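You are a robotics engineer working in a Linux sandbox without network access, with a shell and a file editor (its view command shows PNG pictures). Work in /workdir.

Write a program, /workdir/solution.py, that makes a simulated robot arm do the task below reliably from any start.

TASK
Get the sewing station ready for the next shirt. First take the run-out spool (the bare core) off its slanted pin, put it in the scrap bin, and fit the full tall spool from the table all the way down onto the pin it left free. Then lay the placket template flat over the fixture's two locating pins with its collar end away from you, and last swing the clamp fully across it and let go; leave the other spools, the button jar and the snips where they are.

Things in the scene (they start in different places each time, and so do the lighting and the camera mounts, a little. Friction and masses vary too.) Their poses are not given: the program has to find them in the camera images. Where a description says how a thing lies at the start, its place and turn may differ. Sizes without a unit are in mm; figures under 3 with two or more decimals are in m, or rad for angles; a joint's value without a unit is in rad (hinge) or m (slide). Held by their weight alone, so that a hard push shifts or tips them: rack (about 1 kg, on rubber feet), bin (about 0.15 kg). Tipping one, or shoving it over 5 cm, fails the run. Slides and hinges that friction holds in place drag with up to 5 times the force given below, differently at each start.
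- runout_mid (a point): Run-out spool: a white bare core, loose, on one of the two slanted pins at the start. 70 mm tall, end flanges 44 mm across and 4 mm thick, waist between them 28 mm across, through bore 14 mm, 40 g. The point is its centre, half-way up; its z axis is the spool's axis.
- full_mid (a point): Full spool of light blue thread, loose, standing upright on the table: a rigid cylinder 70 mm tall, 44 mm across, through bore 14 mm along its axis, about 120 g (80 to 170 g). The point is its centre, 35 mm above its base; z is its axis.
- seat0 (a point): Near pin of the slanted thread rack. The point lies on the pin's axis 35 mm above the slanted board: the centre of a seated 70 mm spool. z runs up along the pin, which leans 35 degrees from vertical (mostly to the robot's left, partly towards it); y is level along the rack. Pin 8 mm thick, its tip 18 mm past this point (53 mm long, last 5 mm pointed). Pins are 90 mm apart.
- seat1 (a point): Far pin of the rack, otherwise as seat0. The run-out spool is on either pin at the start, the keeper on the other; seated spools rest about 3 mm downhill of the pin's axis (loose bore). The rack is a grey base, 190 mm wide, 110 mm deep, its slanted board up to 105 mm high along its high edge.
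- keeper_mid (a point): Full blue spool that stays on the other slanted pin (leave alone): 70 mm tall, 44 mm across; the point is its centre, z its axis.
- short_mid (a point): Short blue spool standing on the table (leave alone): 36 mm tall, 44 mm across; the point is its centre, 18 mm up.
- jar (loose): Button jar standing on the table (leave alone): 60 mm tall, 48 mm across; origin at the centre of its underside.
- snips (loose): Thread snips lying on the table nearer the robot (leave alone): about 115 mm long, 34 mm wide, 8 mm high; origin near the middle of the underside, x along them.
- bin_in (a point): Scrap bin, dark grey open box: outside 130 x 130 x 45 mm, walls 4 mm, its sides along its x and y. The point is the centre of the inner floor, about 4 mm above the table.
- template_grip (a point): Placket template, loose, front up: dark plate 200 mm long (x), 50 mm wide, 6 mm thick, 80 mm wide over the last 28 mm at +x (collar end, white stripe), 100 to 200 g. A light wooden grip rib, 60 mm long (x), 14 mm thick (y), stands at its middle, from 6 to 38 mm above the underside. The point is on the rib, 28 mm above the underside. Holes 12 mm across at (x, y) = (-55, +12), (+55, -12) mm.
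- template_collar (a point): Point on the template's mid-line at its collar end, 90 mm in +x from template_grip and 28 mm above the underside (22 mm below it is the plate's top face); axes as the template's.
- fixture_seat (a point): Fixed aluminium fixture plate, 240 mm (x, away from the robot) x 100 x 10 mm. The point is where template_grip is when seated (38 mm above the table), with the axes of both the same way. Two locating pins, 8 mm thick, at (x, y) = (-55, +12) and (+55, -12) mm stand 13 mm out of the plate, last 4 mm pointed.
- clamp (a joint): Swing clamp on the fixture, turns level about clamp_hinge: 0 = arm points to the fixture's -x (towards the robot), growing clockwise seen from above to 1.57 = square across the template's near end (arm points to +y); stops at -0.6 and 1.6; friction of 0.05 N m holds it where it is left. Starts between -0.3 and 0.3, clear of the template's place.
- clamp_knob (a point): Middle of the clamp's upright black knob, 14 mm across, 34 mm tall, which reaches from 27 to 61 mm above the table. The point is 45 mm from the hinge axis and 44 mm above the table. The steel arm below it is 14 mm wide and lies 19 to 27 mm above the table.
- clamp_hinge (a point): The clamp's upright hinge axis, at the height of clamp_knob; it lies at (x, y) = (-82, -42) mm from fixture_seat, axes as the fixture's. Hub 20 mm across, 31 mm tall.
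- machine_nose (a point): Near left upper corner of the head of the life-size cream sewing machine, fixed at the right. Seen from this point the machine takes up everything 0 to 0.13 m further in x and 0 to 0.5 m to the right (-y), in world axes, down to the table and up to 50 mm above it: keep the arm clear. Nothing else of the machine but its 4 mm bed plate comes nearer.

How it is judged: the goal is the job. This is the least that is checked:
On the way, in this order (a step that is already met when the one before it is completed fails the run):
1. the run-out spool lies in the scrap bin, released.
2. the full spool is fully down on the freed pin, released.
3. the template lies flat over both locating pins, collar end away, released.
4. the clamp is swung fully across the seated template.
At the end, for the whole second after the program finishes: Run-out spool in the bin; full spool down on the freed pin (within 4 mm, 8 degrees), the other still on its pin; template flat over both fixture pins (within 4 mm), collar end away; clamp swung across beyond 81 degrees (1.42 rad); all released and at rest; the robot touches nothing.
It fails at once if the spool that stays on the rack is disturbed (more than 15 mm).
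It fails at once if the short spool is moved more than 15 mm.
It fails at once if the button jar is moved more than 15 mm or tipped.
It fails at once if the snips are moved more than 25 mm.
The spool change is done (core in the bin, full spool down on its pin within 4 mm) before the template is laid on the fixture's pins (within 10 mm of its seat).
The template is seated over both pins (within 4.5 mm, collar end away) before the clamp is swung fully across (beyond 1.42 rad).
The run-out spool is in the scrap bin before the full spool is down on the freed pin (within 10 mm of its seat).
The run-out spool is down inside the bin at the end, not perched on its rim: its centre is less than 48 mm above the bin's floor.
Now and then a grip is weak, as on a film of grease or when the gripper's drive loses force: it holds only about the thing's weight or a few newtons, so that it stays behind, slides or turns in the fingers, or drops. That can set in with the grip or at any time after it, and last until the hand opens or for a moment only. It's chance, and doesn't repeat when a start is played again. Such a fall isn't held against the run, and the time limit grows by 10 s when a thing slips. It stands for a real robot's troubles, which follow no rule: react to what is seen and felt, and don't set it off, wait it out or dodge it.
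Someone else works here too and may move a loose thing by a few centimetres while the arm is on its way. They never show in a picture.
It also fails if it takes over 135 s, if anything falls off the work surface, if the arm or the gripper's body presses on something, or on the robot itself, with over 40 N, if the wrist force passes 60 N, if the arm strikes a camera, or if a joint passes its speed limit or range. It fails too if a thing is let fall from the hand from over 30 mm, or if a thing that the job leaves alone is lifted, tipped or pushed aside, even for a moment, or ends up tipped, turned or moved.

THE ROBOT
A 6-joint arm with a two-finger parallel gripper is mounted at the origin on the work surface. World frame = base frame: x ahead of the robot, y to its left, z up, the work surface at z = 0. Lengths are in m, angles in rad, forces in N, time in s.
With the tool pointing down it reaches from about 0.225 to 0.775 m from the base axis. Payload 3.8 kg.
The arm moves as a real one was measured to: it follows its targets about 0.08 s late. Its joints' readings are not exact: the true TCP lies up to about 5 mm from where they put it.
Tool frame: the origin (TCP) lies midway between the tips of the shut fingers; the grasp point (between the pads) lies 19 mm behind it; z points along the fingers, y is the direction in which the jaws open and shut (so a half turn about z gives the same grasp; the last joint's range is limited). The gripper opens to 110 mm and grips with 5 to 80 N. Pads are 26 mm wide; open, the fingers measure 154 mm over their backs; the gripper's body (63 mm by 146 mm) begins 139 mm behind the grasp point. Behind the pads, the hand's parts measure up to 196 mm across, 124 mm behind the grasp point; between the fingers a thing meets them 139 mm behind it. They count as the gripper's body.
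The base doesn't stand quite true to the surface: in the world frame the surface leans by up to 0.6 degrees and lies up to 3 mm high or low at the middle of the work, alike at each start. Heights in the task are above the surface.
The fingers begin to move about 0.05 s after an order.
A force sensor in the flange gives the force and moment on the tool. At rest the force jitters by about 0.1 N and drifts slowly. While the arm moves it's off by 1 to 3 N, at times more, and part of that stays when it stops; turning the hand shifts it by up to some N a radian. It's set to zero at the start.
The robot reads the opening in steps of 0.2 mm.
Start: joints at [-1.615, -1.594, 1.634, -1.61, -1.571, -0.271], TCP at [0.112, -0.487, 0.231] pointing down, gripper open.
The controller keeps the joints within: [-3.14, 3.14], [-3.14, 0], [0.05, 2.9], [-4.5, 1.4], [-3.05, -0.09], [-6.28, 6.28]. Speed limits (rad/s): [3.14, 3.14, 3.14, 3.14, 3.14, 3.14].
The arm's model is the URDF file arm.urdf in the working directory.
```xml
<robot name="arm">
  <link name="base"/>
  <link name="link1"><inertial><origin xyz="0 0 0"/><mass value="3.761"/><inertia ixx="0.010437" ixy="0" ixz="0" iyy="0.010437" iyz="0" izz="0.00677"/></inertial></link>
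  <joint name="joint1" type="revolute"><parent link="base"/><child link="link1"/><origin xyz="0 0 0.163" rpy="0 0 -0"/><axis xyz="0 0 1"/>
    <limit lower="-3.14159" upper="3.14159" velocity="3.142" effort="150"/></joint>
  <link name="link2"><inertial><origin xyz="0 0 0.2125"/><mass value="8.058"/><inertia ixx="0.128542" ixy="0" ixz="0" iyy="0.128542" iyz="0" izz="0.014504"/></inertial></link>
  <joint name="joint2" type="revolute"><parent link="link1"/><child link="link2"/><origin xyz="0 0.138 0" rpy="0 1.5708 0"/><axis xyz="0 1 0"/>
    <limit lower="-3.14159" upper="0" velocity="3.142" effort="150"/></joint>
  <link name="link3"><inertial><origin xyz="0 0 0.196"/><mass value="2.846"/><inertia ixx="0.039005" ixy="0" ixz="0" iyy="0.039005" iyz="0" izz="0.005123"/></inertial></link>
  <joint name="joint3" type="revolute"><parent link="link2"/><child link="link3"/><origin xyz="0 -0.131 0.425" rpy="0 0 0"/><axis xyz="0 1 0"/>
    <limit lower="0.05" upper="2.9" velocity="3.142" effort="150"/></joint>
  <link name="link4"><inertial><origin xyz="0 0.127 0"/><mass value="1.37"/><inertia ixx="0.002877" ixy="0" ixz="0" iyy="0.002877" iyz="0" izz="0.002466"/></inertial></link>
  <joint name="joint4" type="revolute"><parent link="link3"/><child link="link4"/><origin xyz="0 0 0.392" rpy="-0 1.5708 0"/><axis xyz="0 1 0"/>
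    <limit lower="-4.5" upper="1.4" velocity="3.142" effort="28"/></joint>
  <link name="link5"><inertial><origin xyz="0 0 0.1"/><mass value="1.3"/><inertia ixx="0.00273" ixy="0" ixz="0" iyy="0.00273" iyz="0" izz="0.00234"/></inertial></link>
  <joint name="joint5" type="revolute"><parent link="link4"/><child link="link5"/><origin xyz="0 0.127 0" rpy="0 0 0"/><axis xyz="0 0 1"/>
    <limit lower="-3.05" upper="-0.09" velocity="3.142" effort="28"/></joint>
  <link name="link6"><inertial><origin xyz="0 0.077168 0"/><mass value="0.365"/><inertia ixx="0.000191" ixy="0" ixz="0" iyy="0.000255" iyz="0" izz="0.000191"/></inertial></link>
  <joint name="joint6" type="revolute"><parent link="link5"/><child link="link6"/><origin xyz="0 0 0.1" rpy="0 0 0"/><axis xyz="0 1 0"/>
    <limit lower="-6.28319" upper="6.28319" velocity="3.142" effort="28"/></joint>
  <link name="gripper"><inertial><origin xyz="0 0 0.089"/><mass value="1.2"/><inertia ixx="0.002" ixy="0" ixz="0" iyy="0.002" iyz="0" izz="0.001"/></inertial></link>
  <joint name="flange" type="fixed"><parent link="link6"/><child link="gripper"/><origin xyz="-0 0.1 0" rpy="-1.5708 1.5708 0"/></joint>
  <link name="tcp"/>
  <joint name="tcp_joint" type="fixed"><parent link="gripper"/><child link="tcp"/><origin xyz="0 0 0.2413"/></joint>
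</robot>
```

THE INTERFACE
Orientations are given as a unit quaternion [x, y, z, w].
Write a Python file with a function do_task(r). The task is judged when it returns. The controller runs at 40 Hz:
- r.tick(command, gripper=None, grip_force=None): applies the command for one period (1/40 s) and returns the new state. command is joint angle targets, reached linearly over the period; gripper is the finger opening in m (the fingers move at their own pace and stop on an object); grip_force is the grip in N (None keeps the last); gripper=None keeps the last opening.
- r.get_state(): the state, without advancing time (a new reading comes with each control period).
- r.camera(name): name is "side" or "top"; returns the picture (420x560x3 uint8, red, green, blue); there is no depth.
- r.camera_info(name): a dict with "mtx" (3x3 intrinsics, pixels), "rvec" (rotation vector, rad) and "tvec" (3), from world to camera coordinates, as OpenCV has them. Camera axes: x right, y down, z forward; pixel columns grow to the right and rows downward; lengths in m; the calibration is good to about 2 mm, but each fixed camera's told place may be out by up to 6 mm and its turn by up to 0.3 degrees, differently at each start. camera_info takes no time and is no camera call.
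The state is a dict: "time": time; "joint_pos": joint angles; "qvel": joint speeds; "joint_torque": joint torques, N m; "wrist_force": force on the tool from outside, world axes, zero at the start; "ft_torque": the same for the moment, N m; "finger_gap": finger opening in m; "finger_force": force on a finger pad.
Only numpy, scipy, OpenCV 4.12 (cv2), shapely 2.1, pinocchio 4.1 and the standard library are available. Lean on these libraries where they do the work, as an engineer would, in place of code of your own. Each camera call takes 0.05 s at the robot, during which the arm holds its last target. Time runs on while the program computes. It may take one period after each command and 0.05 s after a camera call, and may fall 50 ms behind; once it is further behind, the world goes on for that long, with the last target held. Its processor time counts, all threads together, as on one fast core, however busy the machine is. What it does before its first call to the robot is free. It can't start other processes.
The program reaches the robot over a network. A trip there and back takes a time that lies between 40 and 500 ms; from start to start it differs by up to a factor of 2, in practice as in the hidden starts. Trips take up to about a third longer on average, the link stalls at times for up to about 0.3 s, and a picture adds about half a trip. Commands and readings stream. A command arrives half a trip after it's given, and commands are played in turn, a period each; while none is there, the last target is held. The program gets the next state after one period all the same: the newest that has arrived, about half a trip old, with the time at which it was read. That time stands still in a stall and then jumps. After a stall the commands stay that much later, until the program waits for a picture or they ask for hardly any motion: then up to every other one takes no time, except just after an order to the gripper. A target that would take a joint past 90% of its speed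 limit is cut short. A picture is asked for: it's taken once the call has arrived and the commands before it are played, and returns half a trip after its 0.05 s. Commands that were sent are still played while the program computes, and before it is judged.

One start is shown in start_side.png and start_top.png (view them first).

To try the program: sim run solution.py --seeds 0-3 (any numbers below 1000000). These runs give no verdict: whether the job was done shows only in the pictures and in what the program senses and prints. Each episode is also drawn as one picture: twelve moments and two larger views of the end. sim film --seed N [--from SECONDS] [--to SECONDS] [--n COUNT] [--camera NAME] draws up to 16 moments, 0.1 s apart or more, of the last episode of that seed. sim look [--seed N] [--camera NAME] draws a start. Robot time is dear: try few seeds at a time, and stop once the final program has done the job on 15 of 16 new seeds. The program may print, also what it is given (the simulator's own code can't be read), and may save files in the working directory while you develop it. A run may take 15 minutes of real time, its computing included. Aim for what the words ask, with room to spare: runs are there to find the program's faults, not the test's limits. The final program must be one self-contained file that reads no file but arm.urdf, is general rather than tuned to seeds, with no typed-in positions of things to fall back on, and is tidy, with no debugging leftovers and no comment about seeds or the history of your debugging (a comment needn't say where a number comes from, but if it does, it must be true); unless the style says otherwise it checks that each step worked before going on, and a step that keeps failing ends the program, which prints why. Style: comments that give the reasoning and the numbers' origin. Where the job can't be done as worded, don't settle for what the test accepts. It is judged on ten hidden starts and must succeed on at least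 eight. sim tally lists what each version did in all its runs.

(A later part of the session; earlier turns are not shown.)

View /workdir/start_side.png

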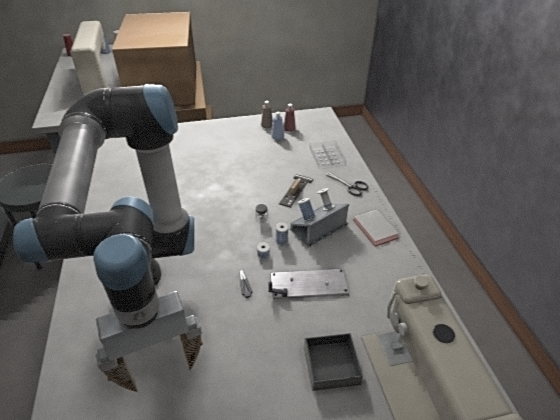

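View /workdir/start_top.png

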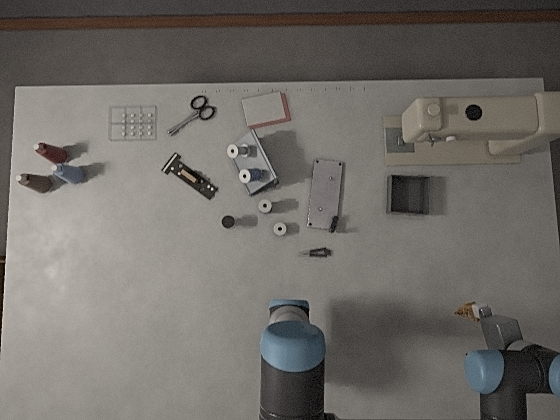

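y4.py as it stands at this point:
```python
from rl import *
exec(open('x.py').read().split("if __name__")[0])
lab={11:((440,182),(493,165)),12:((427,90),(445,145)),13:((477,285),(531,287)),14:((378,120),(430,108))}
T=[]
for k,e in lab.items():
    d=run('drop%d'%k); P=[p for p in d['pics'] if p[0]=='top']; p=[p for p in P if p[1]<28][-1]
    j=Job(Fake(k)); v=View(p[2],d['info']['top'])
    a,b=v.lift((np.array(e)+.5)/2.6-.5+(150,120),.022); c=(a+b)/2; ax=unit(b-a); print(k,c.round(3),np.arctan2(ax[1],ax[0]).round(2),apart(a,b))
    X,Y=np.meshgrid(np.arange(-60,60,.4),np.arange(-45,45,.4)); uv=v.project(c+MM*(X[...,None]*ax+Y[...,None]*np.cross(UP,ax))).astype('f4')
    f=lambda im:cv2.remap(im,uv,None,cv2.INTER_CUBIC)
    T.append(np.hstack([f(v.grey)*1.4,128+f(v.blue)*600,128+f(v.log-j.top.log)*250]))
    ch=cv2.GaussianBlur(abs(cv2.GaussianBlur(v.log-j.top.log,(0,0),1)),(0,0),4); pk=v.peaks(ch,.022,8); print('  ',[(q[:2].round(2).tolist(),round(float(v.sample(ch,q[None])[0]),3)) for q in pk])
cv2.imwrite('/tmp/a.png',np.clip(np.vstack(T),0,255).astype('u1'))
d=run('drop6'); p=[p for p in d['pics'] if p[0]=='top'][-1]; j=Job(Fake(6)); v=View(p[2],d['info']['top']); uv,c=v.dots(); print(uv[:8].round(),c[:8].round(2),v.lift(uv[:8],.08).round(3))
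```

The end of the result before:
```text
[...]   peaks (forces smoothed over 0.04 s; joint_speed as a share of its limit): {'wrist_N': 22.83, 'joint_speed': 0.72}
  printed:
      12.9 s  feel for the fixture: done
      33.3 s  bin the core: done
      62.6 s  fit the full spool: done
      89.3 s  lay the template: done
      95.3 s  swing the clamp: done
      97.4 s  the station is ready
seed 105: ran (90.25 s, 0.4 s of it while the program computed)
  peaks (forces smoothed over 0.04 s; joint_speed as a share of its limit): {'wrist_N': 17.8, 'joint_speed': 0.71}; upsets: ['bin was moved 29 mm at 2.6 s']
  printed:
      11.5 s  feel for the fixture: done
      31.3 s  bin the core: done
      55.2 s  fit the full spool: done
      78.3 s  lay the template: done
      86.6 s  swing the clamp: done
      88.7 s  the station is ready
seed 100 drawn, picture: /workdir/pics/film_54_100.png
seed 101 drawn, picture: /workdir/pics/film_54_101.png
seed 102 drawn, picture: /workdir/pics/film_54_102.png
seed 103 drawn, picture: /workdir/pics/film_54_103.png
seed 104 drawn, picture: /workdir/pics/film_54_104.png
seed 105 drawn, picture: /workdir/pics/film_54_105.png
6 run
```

```bash
cd /workdir; cat > ends.py <<'E'
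import cv2,sys,glob,numpy as np
T=[]
for s in sys.argv[1:]:
    f=sorted(glob.glob(f'pics/film_*_{s}.png'))[-1]; im=cv2.imread(f)
    a=im[675+105:675+300,160:480]; b=im[675+165:675+400,600+240:600+450]
    r=np.hstack([cv2.resize(a,(623,380),interpolation=cv2.INTER_CUBIC),cv2.resize(b,(340,380),interpolation=cv2.INTER_CUBIC)])
    r=np.clip(r*1.35,0,255).astype('u1'); cv2.putText(r,s,(5,22),0,.8,(0,0,255),2); T.append(r)
cv2.imwrite('/tmp/a.png',np.vstack([np.hstack(T[i:i+2]) for i in range(0,len(T),2)]))
E
python ends.py 100 101 102 103 104 105; sim film --seed 105 --from 78 --to 87 --n 12
```

View /tmp/a.png

```text
picture: /workdir/pics/part_0_105.png
```

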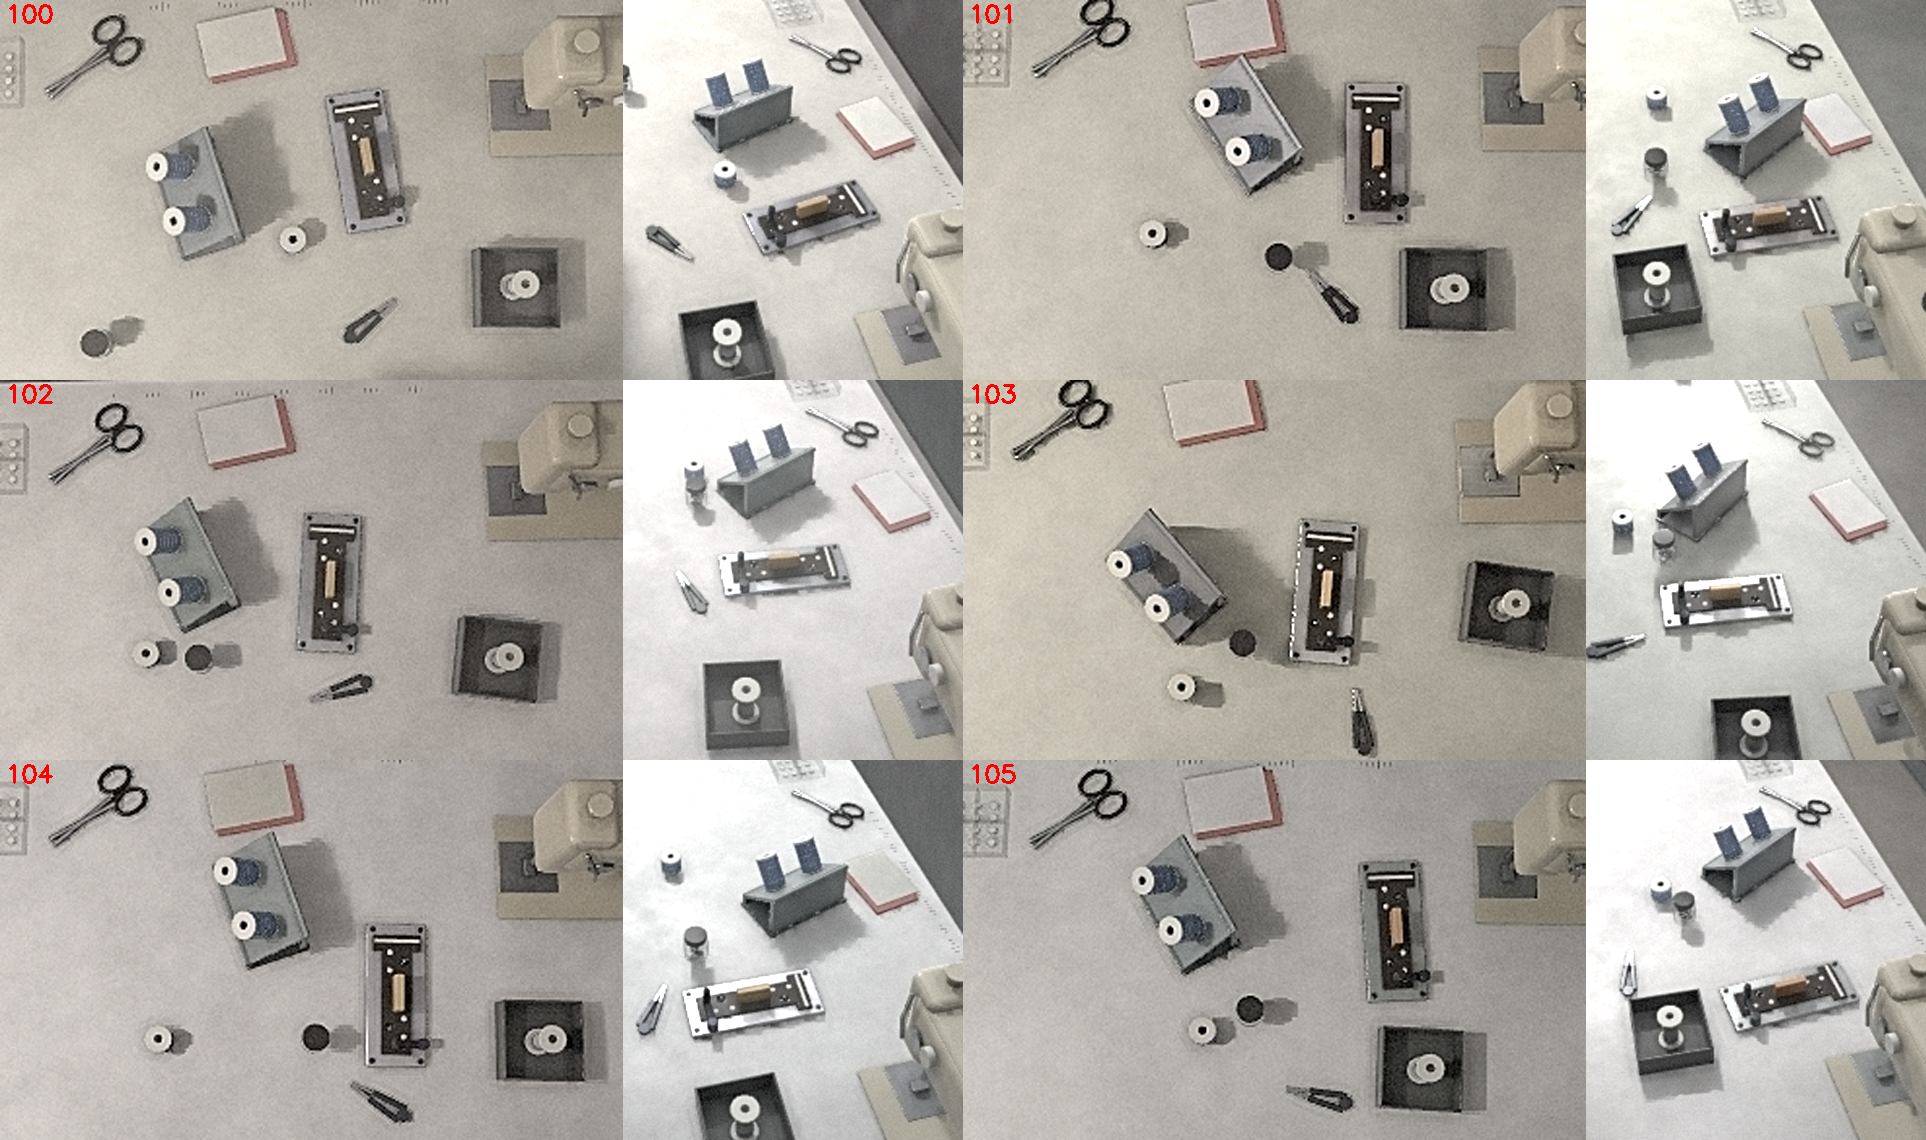

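View /workdir/pics/part_0_105.png

```bash
cd /workdir; sim run solution.py --seeds 106-115 | tee f2.log | grep -v ": done$"; python ends.py 106 107 108 109 110 111 112 113 114 115
```

View /tmp/a.png

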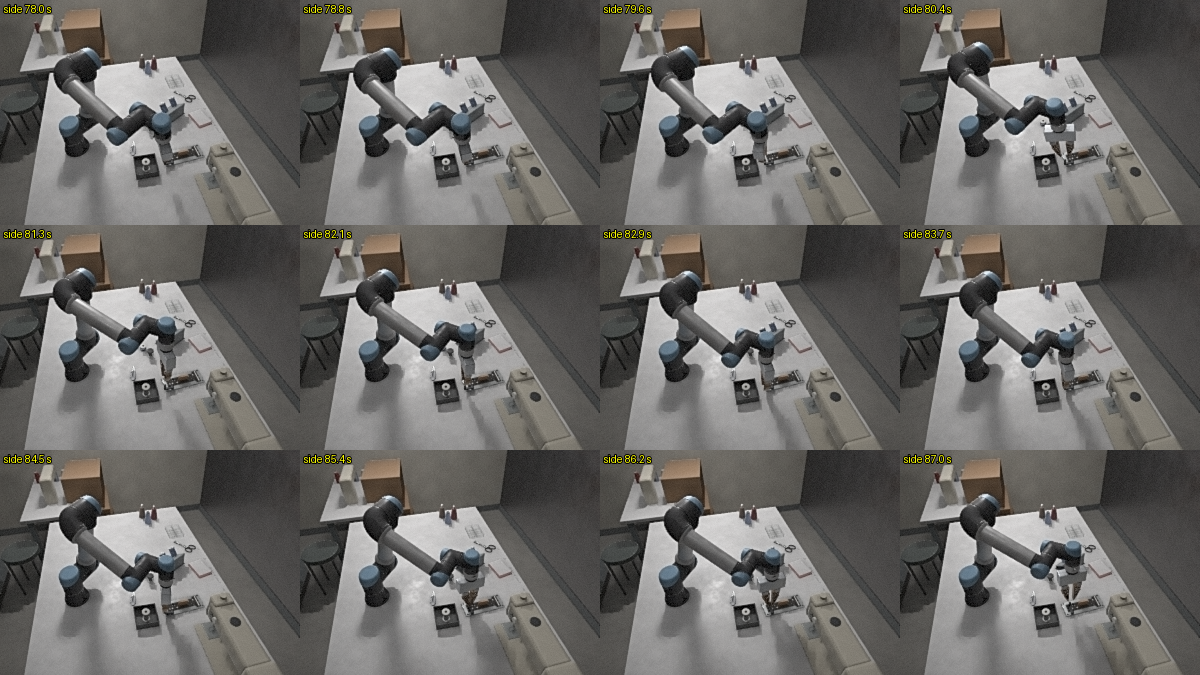

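```text
seed 106: ran (82.04 s, 0.42 s of it while the program computed)
  peaks (forces smoothed over 0.04 s; joint_speed as a share of its limit): {'wrist_N': 18.64, 'joint_speed': 0.71}
  printed:
      80.5 s  the station is ready
seed 107: ran (82.5 s, 0.4 s of it while the program computed)
  peaks (forces smoothed over 0.04 s; joint_speed as a share of its limit): {'wrist_N': 20.42, 'joint_speed': 0.72}
  printed:
      81.0 s  the station is ready
seed 108: ran (99.64 s, 0.42 s of it while the program computed)
  peaks (forces smoothed over 0.04 s; joint_speed as a share of its limit): {'wrist_N': 18.92, 'joint_speed': 0.71}; upsets: ['bin was moved 27 mm at 3.0 s']
  printed:
      97.9 s  the station is ready
seed 109: ran (103.52 s, 0.59 s of it while the program computed)
  peaks (forces smoothed over 0.04 s; joint_speed as a share of its limit): {'wrist_N': 17.56, 'joint_speed': 0.72}
  printed:
     101.9 s  the station is ready
seed 110: ran (102.57 s, 0.57 s of it while the program computed)
  peaks (forces smoothed over 0.04 s; joint_speed as a share of its limit): {'wrist_N': 17.35, 'joint_speed': 0.72}
  printed:
      46.5 s  fit the full spool: cannot see the full spool
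     100.9 s  the station is ready
seed 111: ran (91.38 s, 0.42 s of it while the program computed)
  peaks (forces smoothed over 0.04 s; joint_speed as a share of its limit): {'wrist_N': 17.74, 'joint_speed': 0.72}
  printed:
      89.8 s  the station is ready
seed 112: ran (86.43 s, 0.44 s of it while the program computed)
  peaks (forces smoothed over 0.04 s; joint_speed as a share of its limit): {'wrist_N': 19.01, 'joint_speed': 0.71}
  printed:
      84.9 s  the station is ready
seed 113: ran (84.74 s, 0.39 s of it while the program computed)
  peaks (forces smoothed over 0.04 s; joint_speed as a share of its limit): {'wrist_N': 17.2, 'joint_speed': 0.71}
  printed:
      83.2 s  the station is ready
seed 114: ran (90.24 s, 0.45 s of it while the program computed)
  peaks (forces smoothed over 0.04 s; joint_speed as a share of its limit): {'wrist_N': 18.37, 'joint_speed': 0.72}
  printed:
      88.7 s  the station is ready
seed 115: ran (95.42 s, 0.56 s of it while the program computed)
  peaks (forces smoothed over 0.04 s; joint_speed as a share of its limit): {'wrist_N': 19.02, 'joint_speed': 0.71}
  printed:
      93.8 s  the station is ready
seed 106 drawn, picture: /workdir/pics/film_64_106.png
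seed 107 drawn, picture: /workdir/pics/film_64_107.png
seed 108 drawn, picture: /workdir/pics/film_64_108.png
seed 109 drawn, picture: /workdir/pics/film_64_109.png
seed 110 drawn, picture: /workdir/pics/film_64_110.png
seed 111 drawn, picture: /workdir/pics/film_64_111.png
seed 112 drawn, picture: /workdir/pics/film_64_112.png
seed 113 drawn, picture: /workdir/pics/film_64_113.png
seed 114 drawn, picture: /workdir/pics/film_64_114.png
seed 115 drawn, picture: /workdir/pics/film_64_115.png
10 run
```

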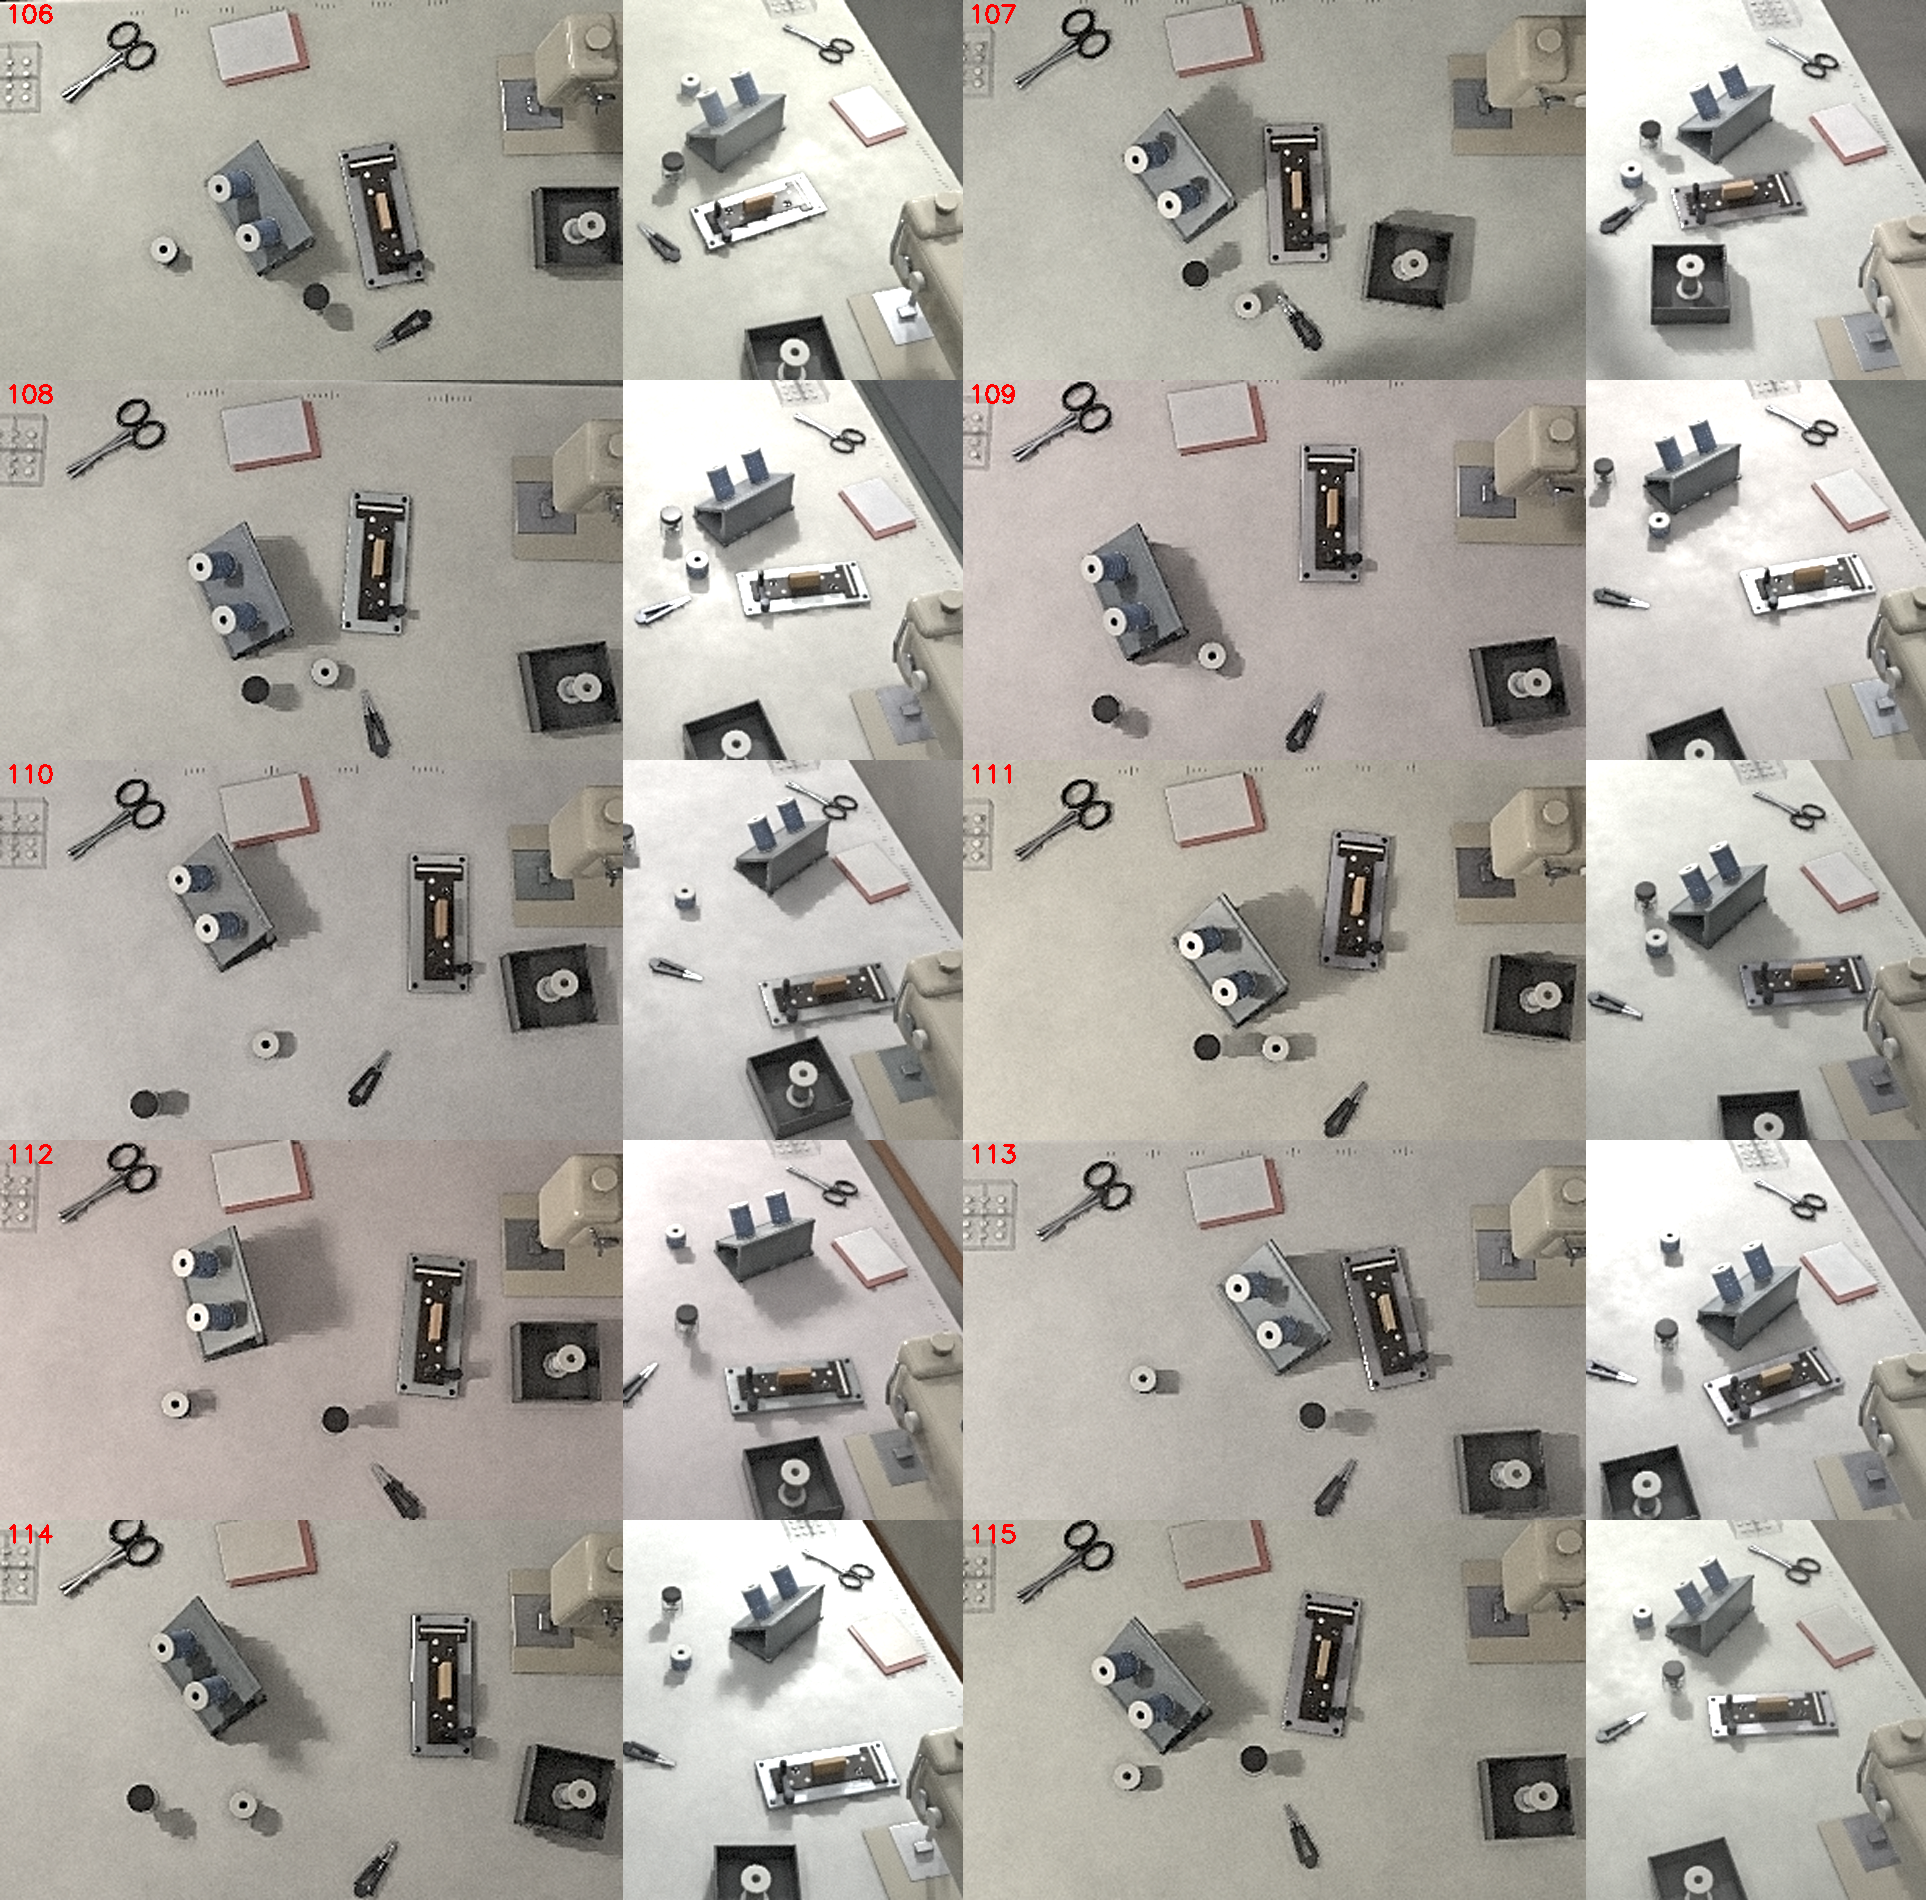

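```bash
cd /workdir; sim film --seed 110 --from 45.6 --to 46.4 --n 2 --camera top; mkdir -p dev; mv src data *.log *.sh base.py cap.py dbg.py dev.py dry*.py e1.py e2.py ed.py ends.py p?.py rl.py t1.py vis0.py x.py y*.py dev/; rm -rf __pycache__; ls; grep -n -i "dbg\|seed\|inject" solution.py; sim tally | tail -30
```

```text
picture: /workdir/pics/part_1_110.png
arm.urdf
dev
pics
solution.py
start_side.png
start_top.png
versions 1-6: 28 runs
version 7, dev.py: 2 runs, on seeds 6-7; peak wrist force 23 N, highest fall 135 mm, largest shift of a thing to be left alone 0 mm
version 8, dev.py: 2 runs, on seeds 8-9; peak wrist force 20 N, highest fall 86 mm, largest shift of a thing to be left alone 1 mm
version 9, dev.py: 5 runs, on seeds 10-14; peak wrist force 60 N, highest fall 133 mm, largest shift of a thing to be left alone 4 mm
version 10, dev.py: 2 runs, on seeds 11-12; peak wrist force 24 N, highest fall 137 mm, largest shift of a thing to be left alone 0 mm
version 11, dev.py: 2 runs, on seeds 8-9; peak wrist force 20 N, highest fall 84 mm, largest shift of a thing to be left alone 1 mm
version 12, dev.py: 1 runs, on seeds 12; peak wrist force 21 N, highest fall 126 mm, largest shift of a thing to be left alone 0 mm
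version 13, dev.py: 2 runs, on seeds 15-16; peak wrist force 23 N, highest fall 89 mm, largest shift of a thing to be left alone 8 mm
version 14, dev.py: 1 runs, on seeds 17; peak wrist force 19 N, highest fall 108 mm, largest shift of a thing to be left alone 0 mm
version 15, dev.py: 1 runs, on seeds 16; peak wrist force 21 N, highest fall 75 mm, largest shift of a thing to be left alone 0 mm
version 16, dev.py: 1 runs, on seeds 18; peak wrist force 16 N, highest fall 1 mm, largest shift of a thing to be left alone 0 mm
version 17, dev.py: 1 runs, on seeds 13; peak wrist force 17 N, highest fall 133 mm, largest shift of a thing to be left alone 0 mm
version 18, solution.py as it stands: 16 runs, on seeds 100-115; peak wrist force 23 N, highest fall 1 mm, largest shift of a thing to be left alone 1 mm
```

View /workdir/pics/part_1_110.png

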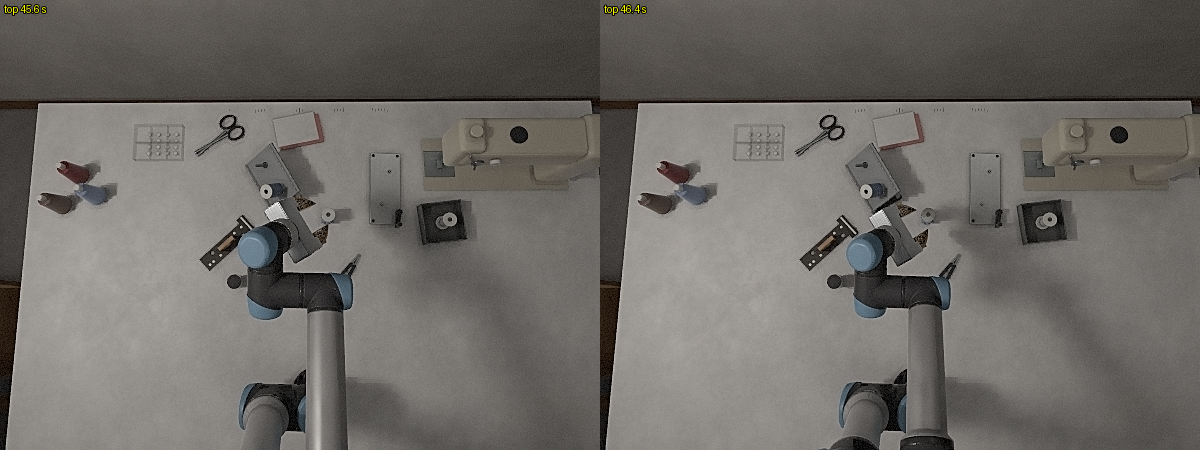

